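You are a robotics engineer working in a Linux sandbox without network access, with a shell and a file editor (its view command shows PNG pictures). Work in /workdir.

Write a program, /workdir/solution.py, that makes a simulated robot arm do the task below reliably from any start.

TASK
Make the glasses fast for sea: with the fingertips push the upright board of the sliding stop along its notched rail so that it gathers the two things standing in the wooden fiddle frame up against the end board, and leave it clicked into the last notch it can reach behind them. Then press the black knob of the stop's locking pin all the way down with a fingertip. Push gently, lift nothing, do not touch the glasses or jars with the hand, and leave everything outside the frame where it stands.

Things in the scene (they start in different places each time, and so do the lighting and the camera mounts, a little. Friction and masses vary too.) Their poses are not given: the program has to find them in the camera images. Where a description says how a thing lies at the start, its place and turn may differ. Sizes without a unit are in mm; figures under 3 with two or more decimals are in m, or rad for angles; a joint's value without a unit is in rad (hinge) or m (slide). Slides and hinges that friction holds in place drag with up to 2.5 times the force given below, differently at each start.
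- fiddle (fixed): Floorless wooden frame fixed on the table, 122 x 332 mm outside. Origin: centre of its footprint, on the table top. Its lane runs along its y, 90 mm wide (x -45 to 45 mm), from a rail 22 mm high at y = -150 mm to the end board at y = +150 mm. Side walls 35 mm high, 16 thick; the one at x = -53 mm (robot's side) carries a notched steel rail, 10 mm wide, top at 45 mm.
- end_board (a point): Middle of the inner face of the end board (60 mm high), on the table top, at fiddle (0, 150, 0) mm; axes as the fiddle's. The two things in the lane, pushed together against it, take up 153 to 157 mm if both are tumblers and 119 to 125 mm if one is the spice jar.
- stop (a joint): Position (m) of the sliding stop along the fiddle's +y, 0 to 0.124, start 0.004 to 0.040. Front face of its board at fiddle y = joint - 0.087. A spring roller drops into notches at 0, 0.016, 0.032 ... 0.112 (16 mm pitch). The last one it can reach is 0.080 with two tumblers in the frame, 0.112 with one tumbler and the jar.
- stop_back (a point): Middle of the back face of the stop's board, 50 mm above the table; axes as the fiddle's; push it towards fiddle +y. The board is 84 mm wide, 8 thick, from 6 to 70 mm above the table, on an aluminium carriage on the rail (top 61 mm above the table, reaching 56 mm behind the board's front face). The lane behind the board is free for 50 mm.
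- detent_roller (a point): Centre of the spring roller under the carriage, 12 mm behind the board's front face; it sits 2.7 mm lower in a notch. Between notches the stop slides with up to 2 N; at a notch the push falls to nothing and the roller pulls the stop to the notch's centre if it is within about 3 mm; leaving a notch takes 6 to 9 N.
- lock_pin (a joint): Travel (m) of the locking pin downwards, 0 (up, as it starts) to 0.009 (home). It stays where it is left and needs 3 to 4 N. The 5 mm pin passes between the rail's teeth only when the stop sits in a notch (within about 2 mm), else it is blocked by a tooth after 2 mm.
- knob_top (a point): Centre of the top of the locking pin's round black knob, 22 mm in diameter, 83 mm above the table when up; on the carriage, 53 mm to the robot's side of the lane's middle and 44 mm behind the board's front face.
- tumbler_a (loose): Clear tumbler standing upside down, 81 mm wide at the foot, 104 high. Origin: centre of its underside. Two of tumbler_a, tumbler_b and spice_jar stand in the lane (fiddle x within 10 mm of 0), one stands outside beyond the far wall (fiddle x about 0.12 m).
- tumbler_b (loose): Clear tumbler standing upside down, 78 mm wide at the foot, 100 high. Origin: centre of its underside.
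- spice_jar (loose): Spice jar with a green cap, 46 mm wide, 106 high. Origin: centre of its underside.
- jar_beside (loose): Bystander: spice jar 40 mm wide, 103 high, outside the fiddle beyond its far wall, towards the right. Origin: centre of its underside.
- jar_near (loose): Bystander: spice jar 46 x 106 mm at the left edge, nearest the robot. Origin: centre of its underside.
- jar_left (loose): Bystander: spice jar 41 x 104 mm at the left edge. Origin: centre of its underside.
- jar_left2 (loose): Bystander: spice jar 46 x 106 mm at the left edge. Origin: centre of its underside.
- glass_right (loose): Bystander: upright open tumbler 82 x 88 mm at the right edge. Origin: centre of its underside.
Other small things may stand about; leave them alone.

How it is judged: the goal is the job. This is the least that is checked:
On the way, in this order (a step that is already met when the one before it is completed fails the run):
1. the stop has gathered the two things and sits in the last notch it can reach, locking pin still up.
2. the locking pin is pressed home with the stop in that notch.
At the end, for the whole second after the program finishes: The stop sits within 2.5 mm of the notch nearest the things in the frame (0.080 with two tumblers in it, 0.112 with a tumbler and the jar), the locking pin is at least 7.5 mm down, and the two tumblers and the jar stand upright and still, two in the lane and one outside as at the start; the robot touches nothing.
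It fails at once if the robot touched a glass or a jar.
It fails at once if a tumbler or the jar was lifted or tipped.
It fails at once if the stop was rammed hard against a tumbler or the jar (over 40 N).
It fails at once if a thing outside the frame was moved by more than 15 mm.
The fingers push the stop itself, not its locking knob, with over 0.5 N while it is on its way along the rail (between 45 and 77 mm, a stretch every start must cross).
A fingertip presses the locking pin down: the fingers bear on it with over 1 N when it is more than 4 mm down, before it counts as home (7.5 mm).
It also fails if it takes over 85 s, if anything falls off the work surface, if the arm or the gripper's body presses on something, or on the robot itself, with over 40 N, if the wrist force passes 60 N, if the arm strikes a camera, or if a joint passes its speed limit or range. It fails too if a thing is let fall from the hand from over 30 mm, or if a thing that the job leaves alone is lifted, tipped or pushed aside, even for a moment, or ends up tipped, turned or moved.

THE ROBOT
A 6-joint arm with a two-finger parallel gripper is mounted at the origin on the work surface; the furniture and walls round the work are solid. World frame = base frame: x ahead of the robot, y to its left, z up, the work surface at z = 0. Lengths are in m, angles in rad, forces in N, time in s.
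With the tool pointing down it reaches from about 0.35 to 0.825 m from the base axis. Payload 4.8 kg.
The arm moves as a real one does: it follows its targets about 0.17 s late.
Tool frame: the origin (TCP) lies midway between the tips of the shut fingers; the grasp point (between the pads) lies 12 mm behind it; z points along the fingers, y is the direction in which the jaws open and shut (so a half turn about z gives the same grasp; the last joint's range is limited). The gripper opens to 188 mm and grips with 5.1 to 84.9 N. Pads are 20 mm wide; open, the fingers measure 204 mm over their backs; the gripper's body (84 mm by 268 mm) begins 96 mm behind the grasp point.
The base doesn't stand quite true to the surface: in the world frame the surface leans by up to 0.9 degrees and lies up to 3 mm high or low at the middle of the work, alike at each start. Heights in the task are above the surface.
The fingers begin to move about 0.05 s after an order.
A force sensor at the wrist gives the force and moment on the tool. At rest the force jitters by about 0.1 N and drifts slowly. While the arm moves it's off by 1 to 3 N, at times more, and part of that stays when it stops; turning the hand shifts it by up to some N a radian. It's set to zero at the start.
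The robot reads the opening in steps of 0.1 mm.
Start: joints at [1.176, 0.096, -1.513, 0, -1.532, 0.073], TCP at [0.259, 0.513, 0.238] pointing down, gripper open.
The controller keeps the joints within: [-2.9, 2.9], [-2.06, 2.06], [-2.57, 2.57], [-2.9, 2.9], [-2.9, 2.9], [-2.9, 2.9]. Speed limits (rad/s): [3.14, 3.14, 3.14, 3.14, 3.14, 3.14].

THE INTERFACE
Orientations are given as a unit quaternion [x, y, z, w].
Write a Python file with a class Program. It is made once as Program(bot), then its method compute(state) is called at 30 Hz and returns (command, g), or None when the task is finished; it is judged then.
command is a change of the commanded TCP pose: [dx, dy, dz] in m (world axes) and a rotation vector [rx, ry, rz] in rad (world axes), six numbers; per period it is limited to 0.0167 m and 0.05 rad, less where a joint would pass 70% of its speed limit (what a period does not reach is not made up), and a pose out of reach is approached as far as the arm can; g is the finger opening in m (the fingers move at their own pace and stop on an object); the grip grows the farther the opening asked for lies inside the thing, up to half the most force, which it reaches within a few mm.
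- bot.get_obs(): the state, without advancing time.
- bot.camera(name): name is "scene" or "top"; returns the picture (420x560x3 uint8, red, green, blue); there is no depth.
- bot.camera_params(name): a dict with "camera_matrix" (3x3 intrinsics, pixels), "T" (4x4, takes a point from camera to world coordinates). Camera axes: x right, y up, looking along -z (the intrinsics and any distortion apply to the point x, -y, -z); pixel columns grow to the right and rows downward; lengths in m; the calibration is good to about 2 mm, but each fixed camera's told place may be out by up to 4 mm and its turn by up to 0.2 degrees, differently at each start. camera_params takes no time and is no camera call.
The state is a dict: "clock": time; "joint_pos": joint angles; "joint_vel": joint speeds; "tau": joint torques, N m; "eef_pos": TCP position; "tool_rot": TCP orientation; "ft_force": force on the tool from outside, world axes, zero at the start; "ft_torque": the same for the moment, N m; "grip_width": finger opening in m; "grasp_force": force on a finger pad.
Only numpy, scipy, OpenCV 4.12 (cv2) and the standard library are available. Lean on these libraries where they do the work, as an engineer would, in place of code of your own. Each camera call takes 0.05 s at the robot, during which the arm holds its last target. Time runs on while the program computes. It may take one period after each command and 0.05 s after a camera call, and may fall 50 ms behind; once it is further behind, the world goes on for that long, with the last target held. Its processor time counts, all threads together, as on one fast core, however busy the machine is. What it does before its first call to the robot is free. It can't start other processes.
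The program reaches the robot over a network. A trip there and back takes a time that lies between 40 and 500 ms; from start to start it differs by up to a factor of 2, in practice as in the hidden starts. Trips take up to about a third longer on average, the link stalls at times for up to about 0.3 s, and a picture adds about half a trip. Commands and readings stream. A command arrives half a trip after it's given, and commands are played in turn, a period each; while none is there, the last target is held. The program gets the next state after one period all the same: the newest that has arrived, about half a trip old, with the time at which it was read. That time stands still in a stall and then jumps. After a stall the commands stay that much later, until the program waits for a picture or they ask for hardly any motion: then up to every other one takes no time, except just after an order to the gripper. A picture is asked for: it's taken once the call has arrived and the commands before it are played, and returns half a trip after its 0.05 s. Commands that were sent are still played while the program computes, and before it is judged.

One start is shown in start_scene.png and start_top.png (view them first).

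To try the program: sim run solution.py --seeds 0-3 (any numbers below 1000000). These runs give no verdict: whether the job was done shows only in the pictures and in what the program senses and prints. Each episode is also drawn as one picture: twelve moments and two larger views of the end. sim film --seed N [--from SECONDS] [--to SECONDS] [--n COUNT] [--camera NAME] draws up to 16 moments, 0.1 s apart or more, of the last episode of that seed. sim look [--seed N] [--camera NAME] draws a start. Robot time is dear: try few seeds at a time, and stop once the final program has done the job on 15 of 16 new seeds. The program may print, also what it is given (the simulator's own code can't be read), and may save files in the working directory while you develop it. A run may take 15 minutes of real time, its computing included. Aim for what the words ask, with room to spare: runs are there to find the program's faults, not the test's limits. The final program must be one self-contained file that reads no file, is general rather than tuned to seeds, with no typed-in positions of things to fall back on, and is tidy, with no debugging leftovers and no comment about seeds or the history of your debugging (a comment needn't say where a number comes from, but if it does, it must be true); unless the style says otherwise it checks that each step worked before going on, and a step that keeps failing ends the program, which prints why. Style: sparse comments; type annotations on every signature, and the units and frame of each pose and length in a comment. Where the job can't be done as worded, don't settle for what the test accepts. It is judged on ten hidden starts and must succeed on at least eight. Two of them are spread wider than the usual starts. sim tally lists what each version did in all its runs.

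View /workdir/start_scene.png

View /workdir/start_top.png

```bash
cd /workdir; ls -la; sim --help; sim run --help; sim look --help; python -V; nproc
```

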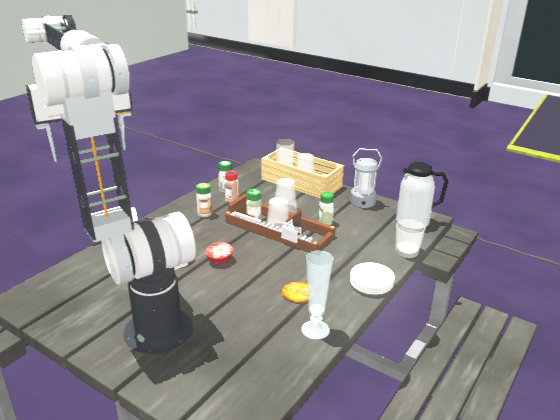

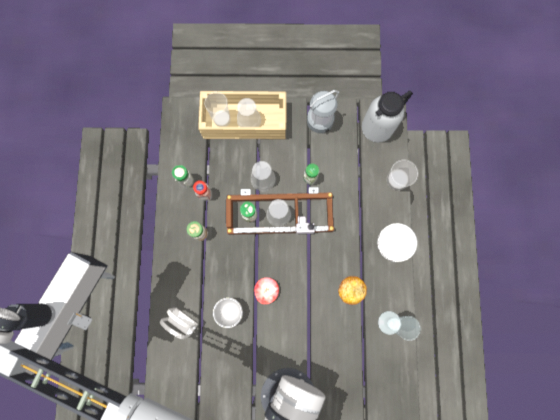

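```text
total 608
drwxr-xr-x  3 agent agent   4096 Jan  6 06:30 .
drwxr-xr-x 23 root  root    4096 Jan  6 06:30 ..
drwxr-xr-x  2 agent agent   4096 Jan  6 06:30 pics
-rw-r--r--  1 agent agent 310757 Jan  1  1970 start_scene.png
-rw-r--r--  1 agent agent 296062 Jan  1  1970 start_top.png
usage: sim [-h] {run,look,film,tally} ...

positional arguments:
  {run,look,film,tally}

options:
  -h, --help            show this help message and exit
usage: sim run [-h] [--seeds SEEDS] [--film] program

positional arguments:
  program

options:
  -h, --help     show this help message and exit
  --seeds SEEDS
  --film
usage: sim look [-h] [--seed SEED] [--camera CAMERA]

options:
  -h, --help       show this help message and exit
  --seed SEED
  --camera CAMERA
Python 3.13.15
4
```

```bash
cd /workdir; python -c "
import cv2
a=cv2.imread('start_top.png')[160:260,210:350];b=cv2.imread('start_scene.png')[165:265,210:350]
cv2.imwrite('z.png',cv2.vconcat([cv2.resize(x,None,fx=7,fy=7,interpolation=cv2.INTER_CUBIC) for x in (a,b)]))"; sim look --seed 1; sim look --seed 2 --camera top; ls pics; sim tally
```

View /workdir/z.png

```text
picture: /workdir/pics/look_1.png
picture: /workdir/pics/look_2.png
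look_1.png
look_2.png
no runs yet
```

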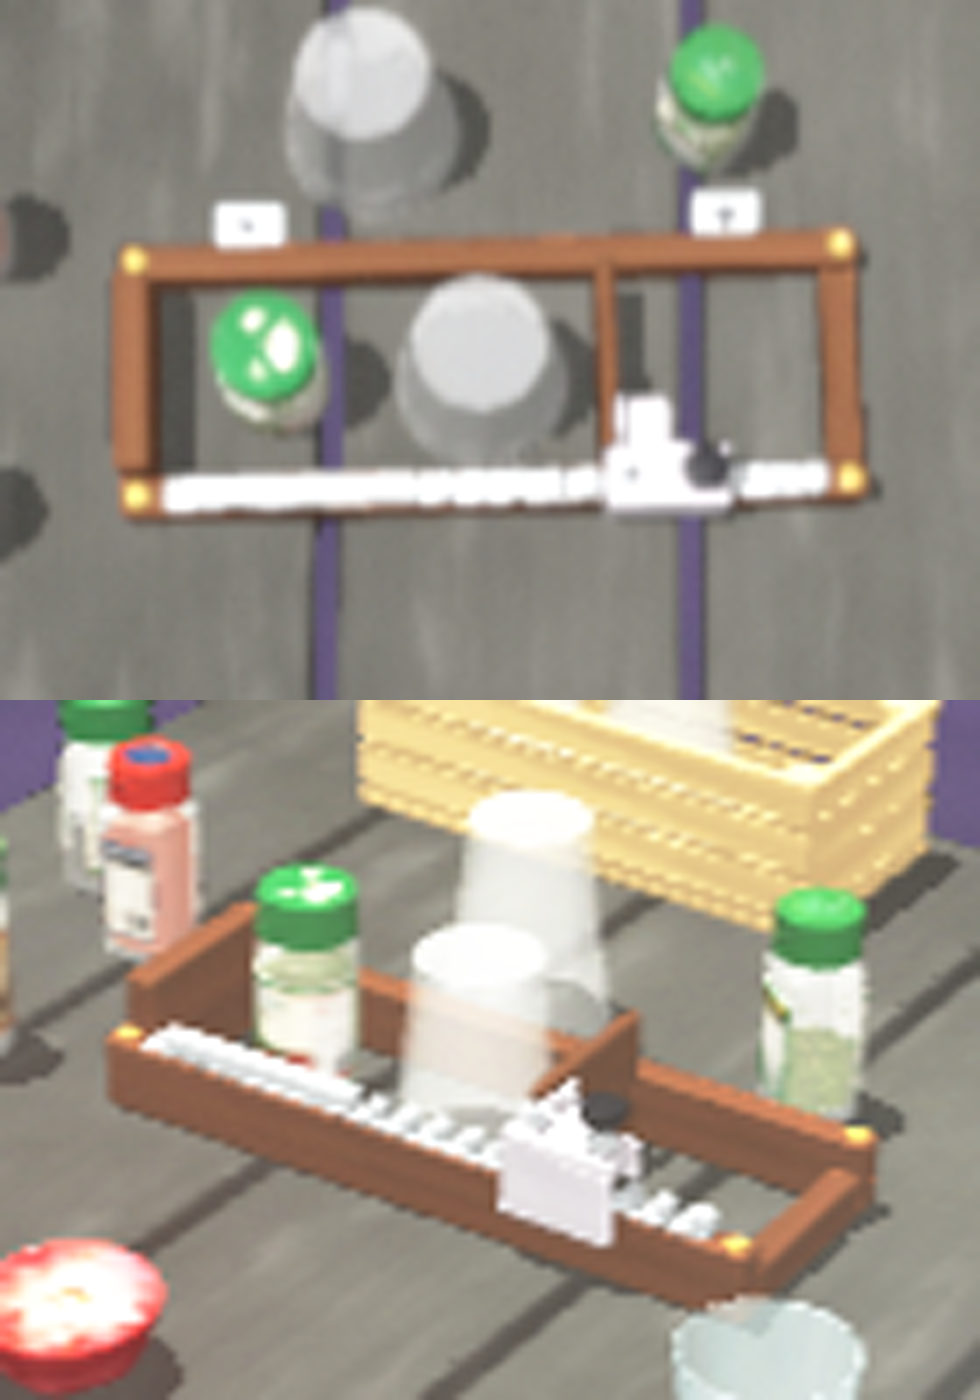

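```bash
cd /workdir; mkdir -p data; cat > cap.py <<'E'
import numpy as np, pickle, time, os
class Program:
    def __init__(s, bot):
        s.bot=bot
        d={}
        t0=bot.get_obs()
        for n in('top','scene'):
            d[n]=bot.camera(n); d[n+'_p']=bot.camera_params(n)
            print(bot.get_obs()['clock'])
        d['top2']=bot.camera('top')
        d['obs']=t0
        k=len(os.listdir('data'))
        pickle.dump(d,open(f'data/cap_{time.time_ns()}.pkl','wb'))
        print(t0, d['top_p'], d['scene_p'])
    def compute(s,st): return None
E
sim run cap.py --seeds 0-7; ls data pics
```

View /workdir/pics/look_1.png

```text
seed 0: ran (2.17 s)
  peaks (forces smoothed over 0.04 s; joint_speed as a share of its limit): {'wrist_N': 0.02, 'joint_speed': 0.0}
  printed:
    0.2083
    0.525
    {'clock': 0.0, 'joint_pos': array([ 1.17451268,  0.09645622, -1.51321253,  0.00468309, -1.52914722,
            0.07316759]), 'joint_vel': array([ 0.00136737, -0.00125964, -0.00161609, -0.00074828, -0.00192196,
           -0.00021759]), 'tau': array([ 1.14547585e-01, -3.44914084e+01,  2.58215263e+01, -1.24357565e+00,
           -2.20377976e-01,  7.26753249e-03]), 'eef_pos': array([0.25881143, 0.51449671, 0.23812549]), 'tool_rot': array([ 8.52218956e-01,  5.23178220e-01, -2.39887273e-04, -2.70996124e-03]), 'ft_force': array([0., 0., 0.]), 'ft_torque': array([-5.96104458e-05, -8.38738016e-04,  5.07361349e-04]), 'grasp_force': 0.0, 'grip_width': 0.188136} {'camera_matrix': array([[439.59212392,   0.        , 279.66056875],
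           [  0.        , 439.59212392, 213.06086172],
           [  0.        ,   0.        ,   1.        ]]), 'T': array([[ 0.0039949 ,  0.98261484, -0.18561284,  0.30040106],
           [-0.99994623,  0.00570151,  0.0086616 ,  0.05181072],
           [ 0.00956929,  0.18556825,  0.98258478,  1.37132094],
           [ 0.        ,  0.        ,  0.        ,  1.        ]])} {'camera_matrix': array([[562.657882  ,   0.        , 282.82613731],
           [  0.        , 562.657882  , 206.56243714],
           [  0.        ,   0.        ,   1.        ]]), 'T': array([[ 0.55020859,  0.4196767 , -0.72190164, -0.70313561],
           [-0.83478171,  0.25548469, -0.48771617, -0.81628099],
           [-0.0202483 ,  0.87097591,  0.49090831,  0.90902035],
           [ 0.        ,  0.        ,  0.        ,  1.        ]])}
seed 1: ran (2.51 s)
  peaks (forces smoothed over 0.04 s; joint_speed as a share of its limit): {'wrist_N': 0.02, 'joint_speed': 0.0}
  printed:
    0.2917
    0.675
    {'clock': 0.0, 'joint_pos': array([ 1.17452914,  0.0964713 , -1.51323548,  0.00466672, -1.52914257,
            0.07321111]), 'joint_vel': array([-1.18505798e-04, -2.12198420e-04, -1.29918290e-03,  5.65617208e-05,
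            2.21277340e-03,  1.65724718e-03]), 'tau': array([ 1.18405599e-01, -3.45147378e+01,  2.58303317e+01, -1.24093357e+00,
           -2.00718394e-01,  1.67186126e-02]), 'eef_pos': array([0.25880573, 0.5144919 , 0.23810533]), 'tool_rot': array([ 8.52225926e-01,  5.23166946e-01, -2.48732543e-04, -2.69356181e-03]), 'ft_force': array([0., 0., 0.]), 'ft_torque': array([0.00972145, 0.00648059, 0.00366315]), 'grasp_force': 0.0, 'grip_width': 0.188136} {'camera_matrix': array([[439.59212392,   0.        , 279.66056875],
           [  0.        , 439.59212392, 213.06086172],
           [  0.        ,   0.        ,   1.        ]]), 'T': array([[-0.01917468,  0.98672492, -0.16126457,  0.30265779],
           [-0.99974435, -0.01698926,  0.0149199 ,  0.04034502],
           [ 0.01198208,  0.16150943,  0.98679843,  1.36851155],
           [ 0.        ,  0.        ,  0.        ,  1.        ]])} {'camera_matrix': array([[562.657882  ,   0.        , 282.82613731],
           [  0.        , 562.657882  , 206.56243714],
           [  0.        ,   0.        ,   1.        ]]), 'T': array([[ 0.5601045 ,  0.40259261, -0.72401805, -0.68784081],
           [-0.8284131 ,  0.27623599, -0.48726318, -0.7984483 ],
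           [ 0.00383129,  0.87270434,  0.48823401,  0.91351644],
           [ 0.        ,  0.        ,  0.        ,  1.        ]])}
seed 2: ran (2.28 s)
  peaks (forces smoothed over 0.04 s; joint_speed as a share of its limit): {'wrist_N': 0.02, 'joint_speed': 0.0}
  printed:
    0.225
    0.5667
    {'clock': 0.0, 'joint_pos': array([ 1.17455129,  0.09647186, -1.51322489,  0.00468156, -1.52916047,
            0.07322431]), 'joint_vel': array([-0.00038646, -0.00155374,  0.00190206,  0.00092125,  0.00117163,
           -0.00179754]), 'tau': array([ 1.14611497e-01, -3.45304201e+01,  2.58208311e+01, -1.24393031e+00,
           -2.18763661e-01, -1.26641944e-02]), 'eef_pos': array([0.25878831, 0.51449743, 0.23810992]), 'tool_rot': array([ 8.52223715e-01,  5.23170526e-01, -2.56312006e-04, -2.69727497e-03]), 'ft_force': array([0., 0., 0.]), 'ft_torque': array([-0.00014924,  0.00141231,  0.00106502]), 'grasp_force': 0.0, 'grip_width': 0.188136} {'camera_matrix': array([[439.59212392,   0.        , 279.66056875],
           [  0.        , 439.59212392, 213.06086172],
           [  0.        ,   0.        ,   1.        ]]), 'T': array([[-2.86941527e-02,  9.83241979e-01, -1.80032932e-01,
             2.87111472e-01],
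           [-9.99588110e-01, -2.83162086e-02,  4.66941751e-03,
             3.39649888e-02],
           [-5.06682755e-04,  1.80092764e-01,  9.83649500e-01,
             1.39515390e+00],
           [ 0.00000000e+00,  0.00000000e+00,  0.00000000e+00,
             1.00000000e+00]])} {'camera_matrix': array([[562.657882  ,   0.        , 282.82613731],
           [  0.        , 562.657882  , 206.56243714],
           [  0.        ,   0.        ,   1.        ]]), 'T': array([[ 0.56244169,  0.40245931, -0.72227823, -0.70718546],
           [-0.8267675 ,  0.28506477, -0.4849676 , -0.81811775],
           [ 0.01071635,  0.86992217,  0.49307259,  0.91959884],
           [ 0.        ,  0.        ,  0.        ,  1.        ]])}
seed 3: ran (2.01 s)
  peaks (forces smoothed over 0.04 s; joint_speed as a share of its limit): {'wrist_N': 0.02, 'joint_speed': 0.0}
  printed:
    0.1667
    0.4167
    {'clock': 0.0, 'joint_pos': array([ 1.17453533,  0.0964689 , -1.51324133,  0.00467969, -1.52912042,
            0.07320244]), 'joint_vel': array([-0.00074031,  0.00048261,  0.00077082,  0.00134897, -0.00055481,
           -0.00129295]), 'tau': array([ 9.97211315e-02, -3.45567679e+01,  2.58168230e+01, -1.22397071e+00,
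           -2.10368340e-01, -2.40014073e-03]), 'eef_pos': array([0.2588004 , 0.51450078, 0.23810293]), 'tool_rot': array([ 8.52222168e-01,  5.23173015e-01, -2.44929850e-04, -2.70428146e-03]), 'ft_force': array([0., 0., 0.]), 'ft_torque': array([-0.00765316,  0.0011987 ,  0.0058342 ]), 'grasp_force': 0.0, 'grip_width': 0.188136} {'camera_matrix': array([[439.59212392,   0.        , 279.66056875],
           [  0.        , 439.59212392, 213.06086172],
           [  0.        ,   0.        ,   1.        ]]), 'T': array([[-1.24113798e-02,  9.85645813e-01, -1.68369502e-01,
             3.02605817e-01],
           [-9.99922409e-01, -1.20548237e-02,  3.13970312e-03,
             3.33815972e-02],
           [ 1.06497056e-03,  1.68395406e-01,  9.85718952e-01,
             1.39053450e+00],
           [ 0.00000000e+00,  0.00000000e+00,  0.00000000e+00,
             1.00000000e+00]])} {'camera_matrix': array([[562.657882  ,   0.        , 282.82613731],
           [  0.        , 562.657882  , 206.56243714],
           [  0.        ,   0.        ,   1.        ]]), 'T': array([[ 0.58068895,  0.38311664, -0.7183467 , -0.69829322],
           [-0.8135574 ,  0.30603117, -0.49443836, -0.80686442],
           [ 0.03040892,  0.87153116,  0.48939629,  0.92366041],
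           [ 0.        ,  0.        ,  0.        ,  1.        ]])}
seed 4: ran (2.32 s)
  peaks (forces smoothed over 0.04 s; joint_speed as a share of its limit): {'wrist_N': 0.02, 'joint_speed': 0.0}
  printed:
    0.225
    0.575
    {'clock': 0.0, 'joint_pos': array([ 1.17453302,  0.09647199, -1.51322954,  0.00469288, -1.52913914,
            0.07320132]), 'joint_vel': array([ 5.80580418e-05, -8.21604959e-05, -7.54985352e-05, -8.13123350e-04,
           -1.12206669e-03,  2.93527837e-04]), 'tau': array([ 1.11508834e-01, -3.45442239e+01,  2.58167433e+01, -1.23687513e+00,
           -2.34674259e-01, -9.58439173e-03]), 'eef_pos': array([0.25879619, 0.51449989, 0.23810679]), 'tool_rot': array([ 8.52222594e-01,  5.23172305e-01, -2.52840972e-04, -2.70670730e-03]), 'ft_force': array([0., 0., 0.]), 'ft_torque': array([ 0.00135761, -0.00253918,  0.01188213]), 'grasp_force': 0.0, 'grip_width': 0.188136} {'camera_matrix': array([[439.59212392,   0.        , 279.66056875],
           [  0.        , 439.59212392, 213.06086172],
           [  0.        ,   0.        ,   1.        ]]), 'T': array([[-0.03121289,  0.9818102 , -0.18728186,  0.30444387],
           [-0.99945808, -0.02869847,  0.01612289,  0.03882433],
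           [ 0.01045492,  0.18768361,  0.98217389,  1.36599844],
           [ 0.        ,  0.        ,  0.        ,  1.        ]])} {'camera_matrix': array([[562.657882  ,   0.        , 282.82613731],
           [  0.        , 562.657882  , 206.56243714],
           [  0.        ,   0.        ,   1.        ]]), 'T': array([[ 0.55874052,  0.41314298, -0.71911189, -0.69161507],
           [-0.82925901,  0.29061796, -0.47735804, -0.79537992],
           [ 0.01176971,  0.86304929,  0.50498257,  0.93335159],
           [ 0.        ,  0.        ,  0.        ,  1.        ]])}
seed 5: ran (2.48 s)
  peaks (forces smoothed over 0.04 s; joint_speed as a share of its limit): {'wrist_N': 0.02, 'joint_speed': 0.0}
  printed:
    0.2833
    0.6833
    {'clock': 0.0, 'joint_pos': array([ 1.17453657,  0.09645455, -1.51323382,  0.0046546 , -1.52913601,
            0.07318065]), 'joint_vel': array([ 0.00087676,  0.00167672, -0.00051188, -0.0017718 ,  0.0005319 ,
           -0.00025137]), 'tau': array([ 1.13268608e-01, -3.45768308e+01,  2.57989237e+01, -1.22867517e+00,
           -2.39449237e-01,  8.43393095e-03]), 'eef_pos': array([0.25880727, 0.51449504, 0.23811647]), 'tool_rot': array([ 8.52215876e-01,  5.23183312e-01, -2.35031773e-04, -2.69594479e-03]), 'ft_force': array([0., 0., 0.]), 'ft_torque': array([-0.01143526, -0.00402191, -0.00097559]), 'grasp_force': 0.0, 'grip_width': 0.188136} {'camera_matrix': array([[439.59212392,   0.        , 279.66056875],
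           [  0.        , 439.59212392, 213.06086172],
           [  0.        ,   0.        ,   1.        ]]), 'T': array([[-0.01827776,  0.9811737 , -0.19226046,  0.27816301],
           [-0.99980427, -0.01647977,  0.01094693,  0.0395787 ],
           [ 0.00757243,  0.19242292,  0.98128287,  1.39535042],
           [ 0.        ,  0.        ,  0.        ,  1.        ]])} {'camera_matrix': array([[562.657882  ,   0.        , 282.82613731],
           [  0.        , 562.657882  , 206.56243714],
           [  0.        ,   0.        ,   1.        ]]), 'T': array([[ 0.5500023 ,  0.40043952, -0.73290222, -0.69719216],
           [-0.83514953,  0.25869813, -0.48538699, -0.78987126],
           [-0.0047677 ,  0.87904691,  0.47671145,  0.9109475 ],
           [ 0.        ,  0.        ,  0.        ,  1.        ]])}
seed 6: ran (2.08 s)
  peaks (forces smoothed over 0.04 s; joint_speed as a share of its limit): {'wrist_N': 0.02, 'joint_speed': 0.0}
  printed:
    0.1917
    0.4583
    {'clock': 0.0, 'joint_pos': array([ 1.17451121,  0.09645184, -1.51323441,  0.00467263, -1.52916594,
            0.07322147]), 'joint_vel': array([-0.00086868,  0.00126157,  0.00069397, -0.00098278, -0.00081871,
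            0.00045383]), 'tau': array([ 1.05976647e-01, -3.45461017e+01,  2.58196540e+01, -1.22020285e+00,
           -2.01737143e-01,  8.10653772e-03]), 'eef_pos': array([0.25880981, 0.51448062, 0.23811676]), 'tool_rot': array([ 8.52233358e-01,  5.23154830e-01, -2.51606270e-04, -2.69513056e-03]), 'ft_force': array([0., 0., 0.]), 'ft_torque': array([ 0.00141439, -0.00765266,  0.00527679]), 'grasp_force': 0.0, 'grip_width': 0.188136} {'camera_matrix': array([[439.59212392,   0.        , 279.66056875],
           [  0.        , 439.59212392, 213.06086172],
           [  0.        ,   0.        ,   1.        ]]), 'T': array([[ 2.28118156e-02,  9.84039147e-01, -1.76483930e-01,
             2.86828545e-01],
           [-9.99725957e-01,  2.33814569e-02,  1.14857370e-03,
             2.03525865e-02],
           [ 5.25669289e-03,  1.76409365e-01,  9.84302851e-01,
             1.39497479e+00],
           [ 0.00000000e+00,  0.00000000e+00,  0.00000000e+00,
             1.00000000e+00]])} {'camera_matrix': array([[562.657882  ,   0.        , 282.82613731],
           [  0.        , 562.657882  , 206.56243714],
           [  0.        ,   0.        ,   1.        ]]), 'T': array([[ 0.55070225,  0.41703546, -0.72305495, -0.68594241],
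           [-0.83463492,  0.26415812, -0.48332705, -0.78991221],
           [-0.01056368,  0.8696562 ,  0.49354483,  0.93451033],
           [ 0.        ,  0.        ,  0.        ,  1.        ]])}
seed 7: ran (2.22 s)
  peaks (forces smoothed over 0.04 s; joint_speed as a share of its limit): {'wrist_N': 0.02, 'joint_speed': 0.0}
  printed:
    0.225
    0.525
    {'clock': 0.0, 'joint_pos': array([ 1.17451724,  0.09647255, -1.51323792,  0.00464828, -1.52913901,
            0.07318597]), 'joint_vel': array([-0.00056393, -0.0005098 ,  0.0006492 ,  0.0003395 ,  0.00165135,
           -0.00145962]), 'tau': array([ 1.11046875e-01, -3.45260432e+01,  2.58052339e+01, -1.20323613e+00,
           -2.32395734e-01, -2.45903891e-02]), 'eef_pos': array([0.25881828, 0.51448656, 0.23810424]), 'tool_rot': array([ 8.52222292e-01,  5.23172907e-01, -2.43354910e-04, -2.68605175e-03]), 'ft_force': array([0., 0., 0.]), 'ft_torque': array([ 0.00901808, -0.00314332, -0.00832643]), 'grasp_force': 0.0, 'grip_width': 0.188136} {'camera_matrix': array([[439.59212392,   0.        , 279.66056875],
           [  0.        , 439.59212392, 213.06086172],
           [  0.        ,   0.        ,   1.        ]]), 'T': array([[-0.01651304,  0.9857732 , -0.1672678 ,  0.30448992],
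           [-0.99935599, -0.0109418 ,  0.03417437,  0.0503006 ],
           [ 0.03185796,  0.1677244 ,  0.98531903,  1.36464897],
           [ 0.        ,  0.        ,  0.        ,  1.        ]])} {'camera_matrix': array([[562.657882  ,   0.        , 282.82613731],
           [  0.        , 562.657882  , 206.56243714],
           [  0.        ,   0.        ,   1.        ]]), 'T': array([[ 0.54351947,  0.3999259 , -0.73800126, -0.71652634],
           [-0.83937881,  0.25323303, -0.48095348, -0.81127674],
           [-0.00545946,  0.8808702 ,  0.4733264 ,  0.90716411],
           [ 0.        ,  0.        ,  0.        ,  1.        ]])}
8 run
data:
cap_1799217090989259520.pkl
cap_1799217091400619653.pkl
cap_1799217092533609774.pkl
cap_1799217093334432294.pkl
cap_1799217106043377392.pkl
cap_1799217106814968671.pkl
cap_1799217108991123043.pkl
cap_1799217109839046472.pkl

pics:
look_1.png
look_2.png
```

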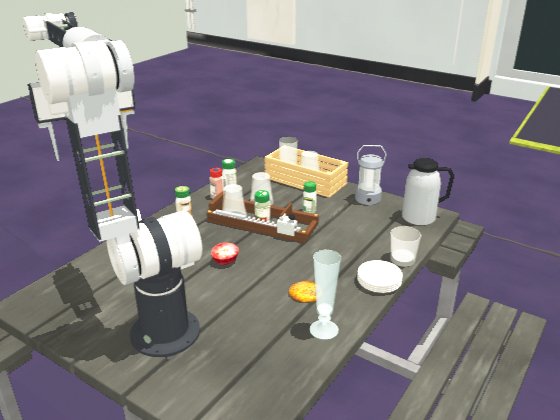

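```bash
cd /workdir; cat > mont.py <<'E'
import cv2,pickle,glob,numpy as np
D=[pickle.load(open(f,'rb')) for f in sorted(glob.glob('data/cap_*'))]
for n,(r,c) in dict(top=(160,200),scene=(165,195)).items():
    t=[cv2.resize(d[n][r:r+100,c:c+160,::-1],None,fx=4.5,fy=4.5,interpolation=cv2.INTER_CUBIC) for d in D]
    cv2.imwrite(f'm_{n}.png',cv2.vconcat([cv2.hconcat(t[i:i+2]) for i in range(0,8,2)]))
print([np.abs(d['top'].astype(int)-d['top2']).mean() for d in D])
E
python mont.py
```

View /workdir/m_top.png

View /workdir/m_scene.png

```text
[np.float64(0.9953883219954649), np.float64(0.9630201247165533), np.float64(0.9877295918367347), np.float64(0.9663718820861678), np.float64(0.9387925170068028), np.float64(1.0103202947845804), np.float64(1.0287429138321995), np.float64(0.9781193310657597)]
```

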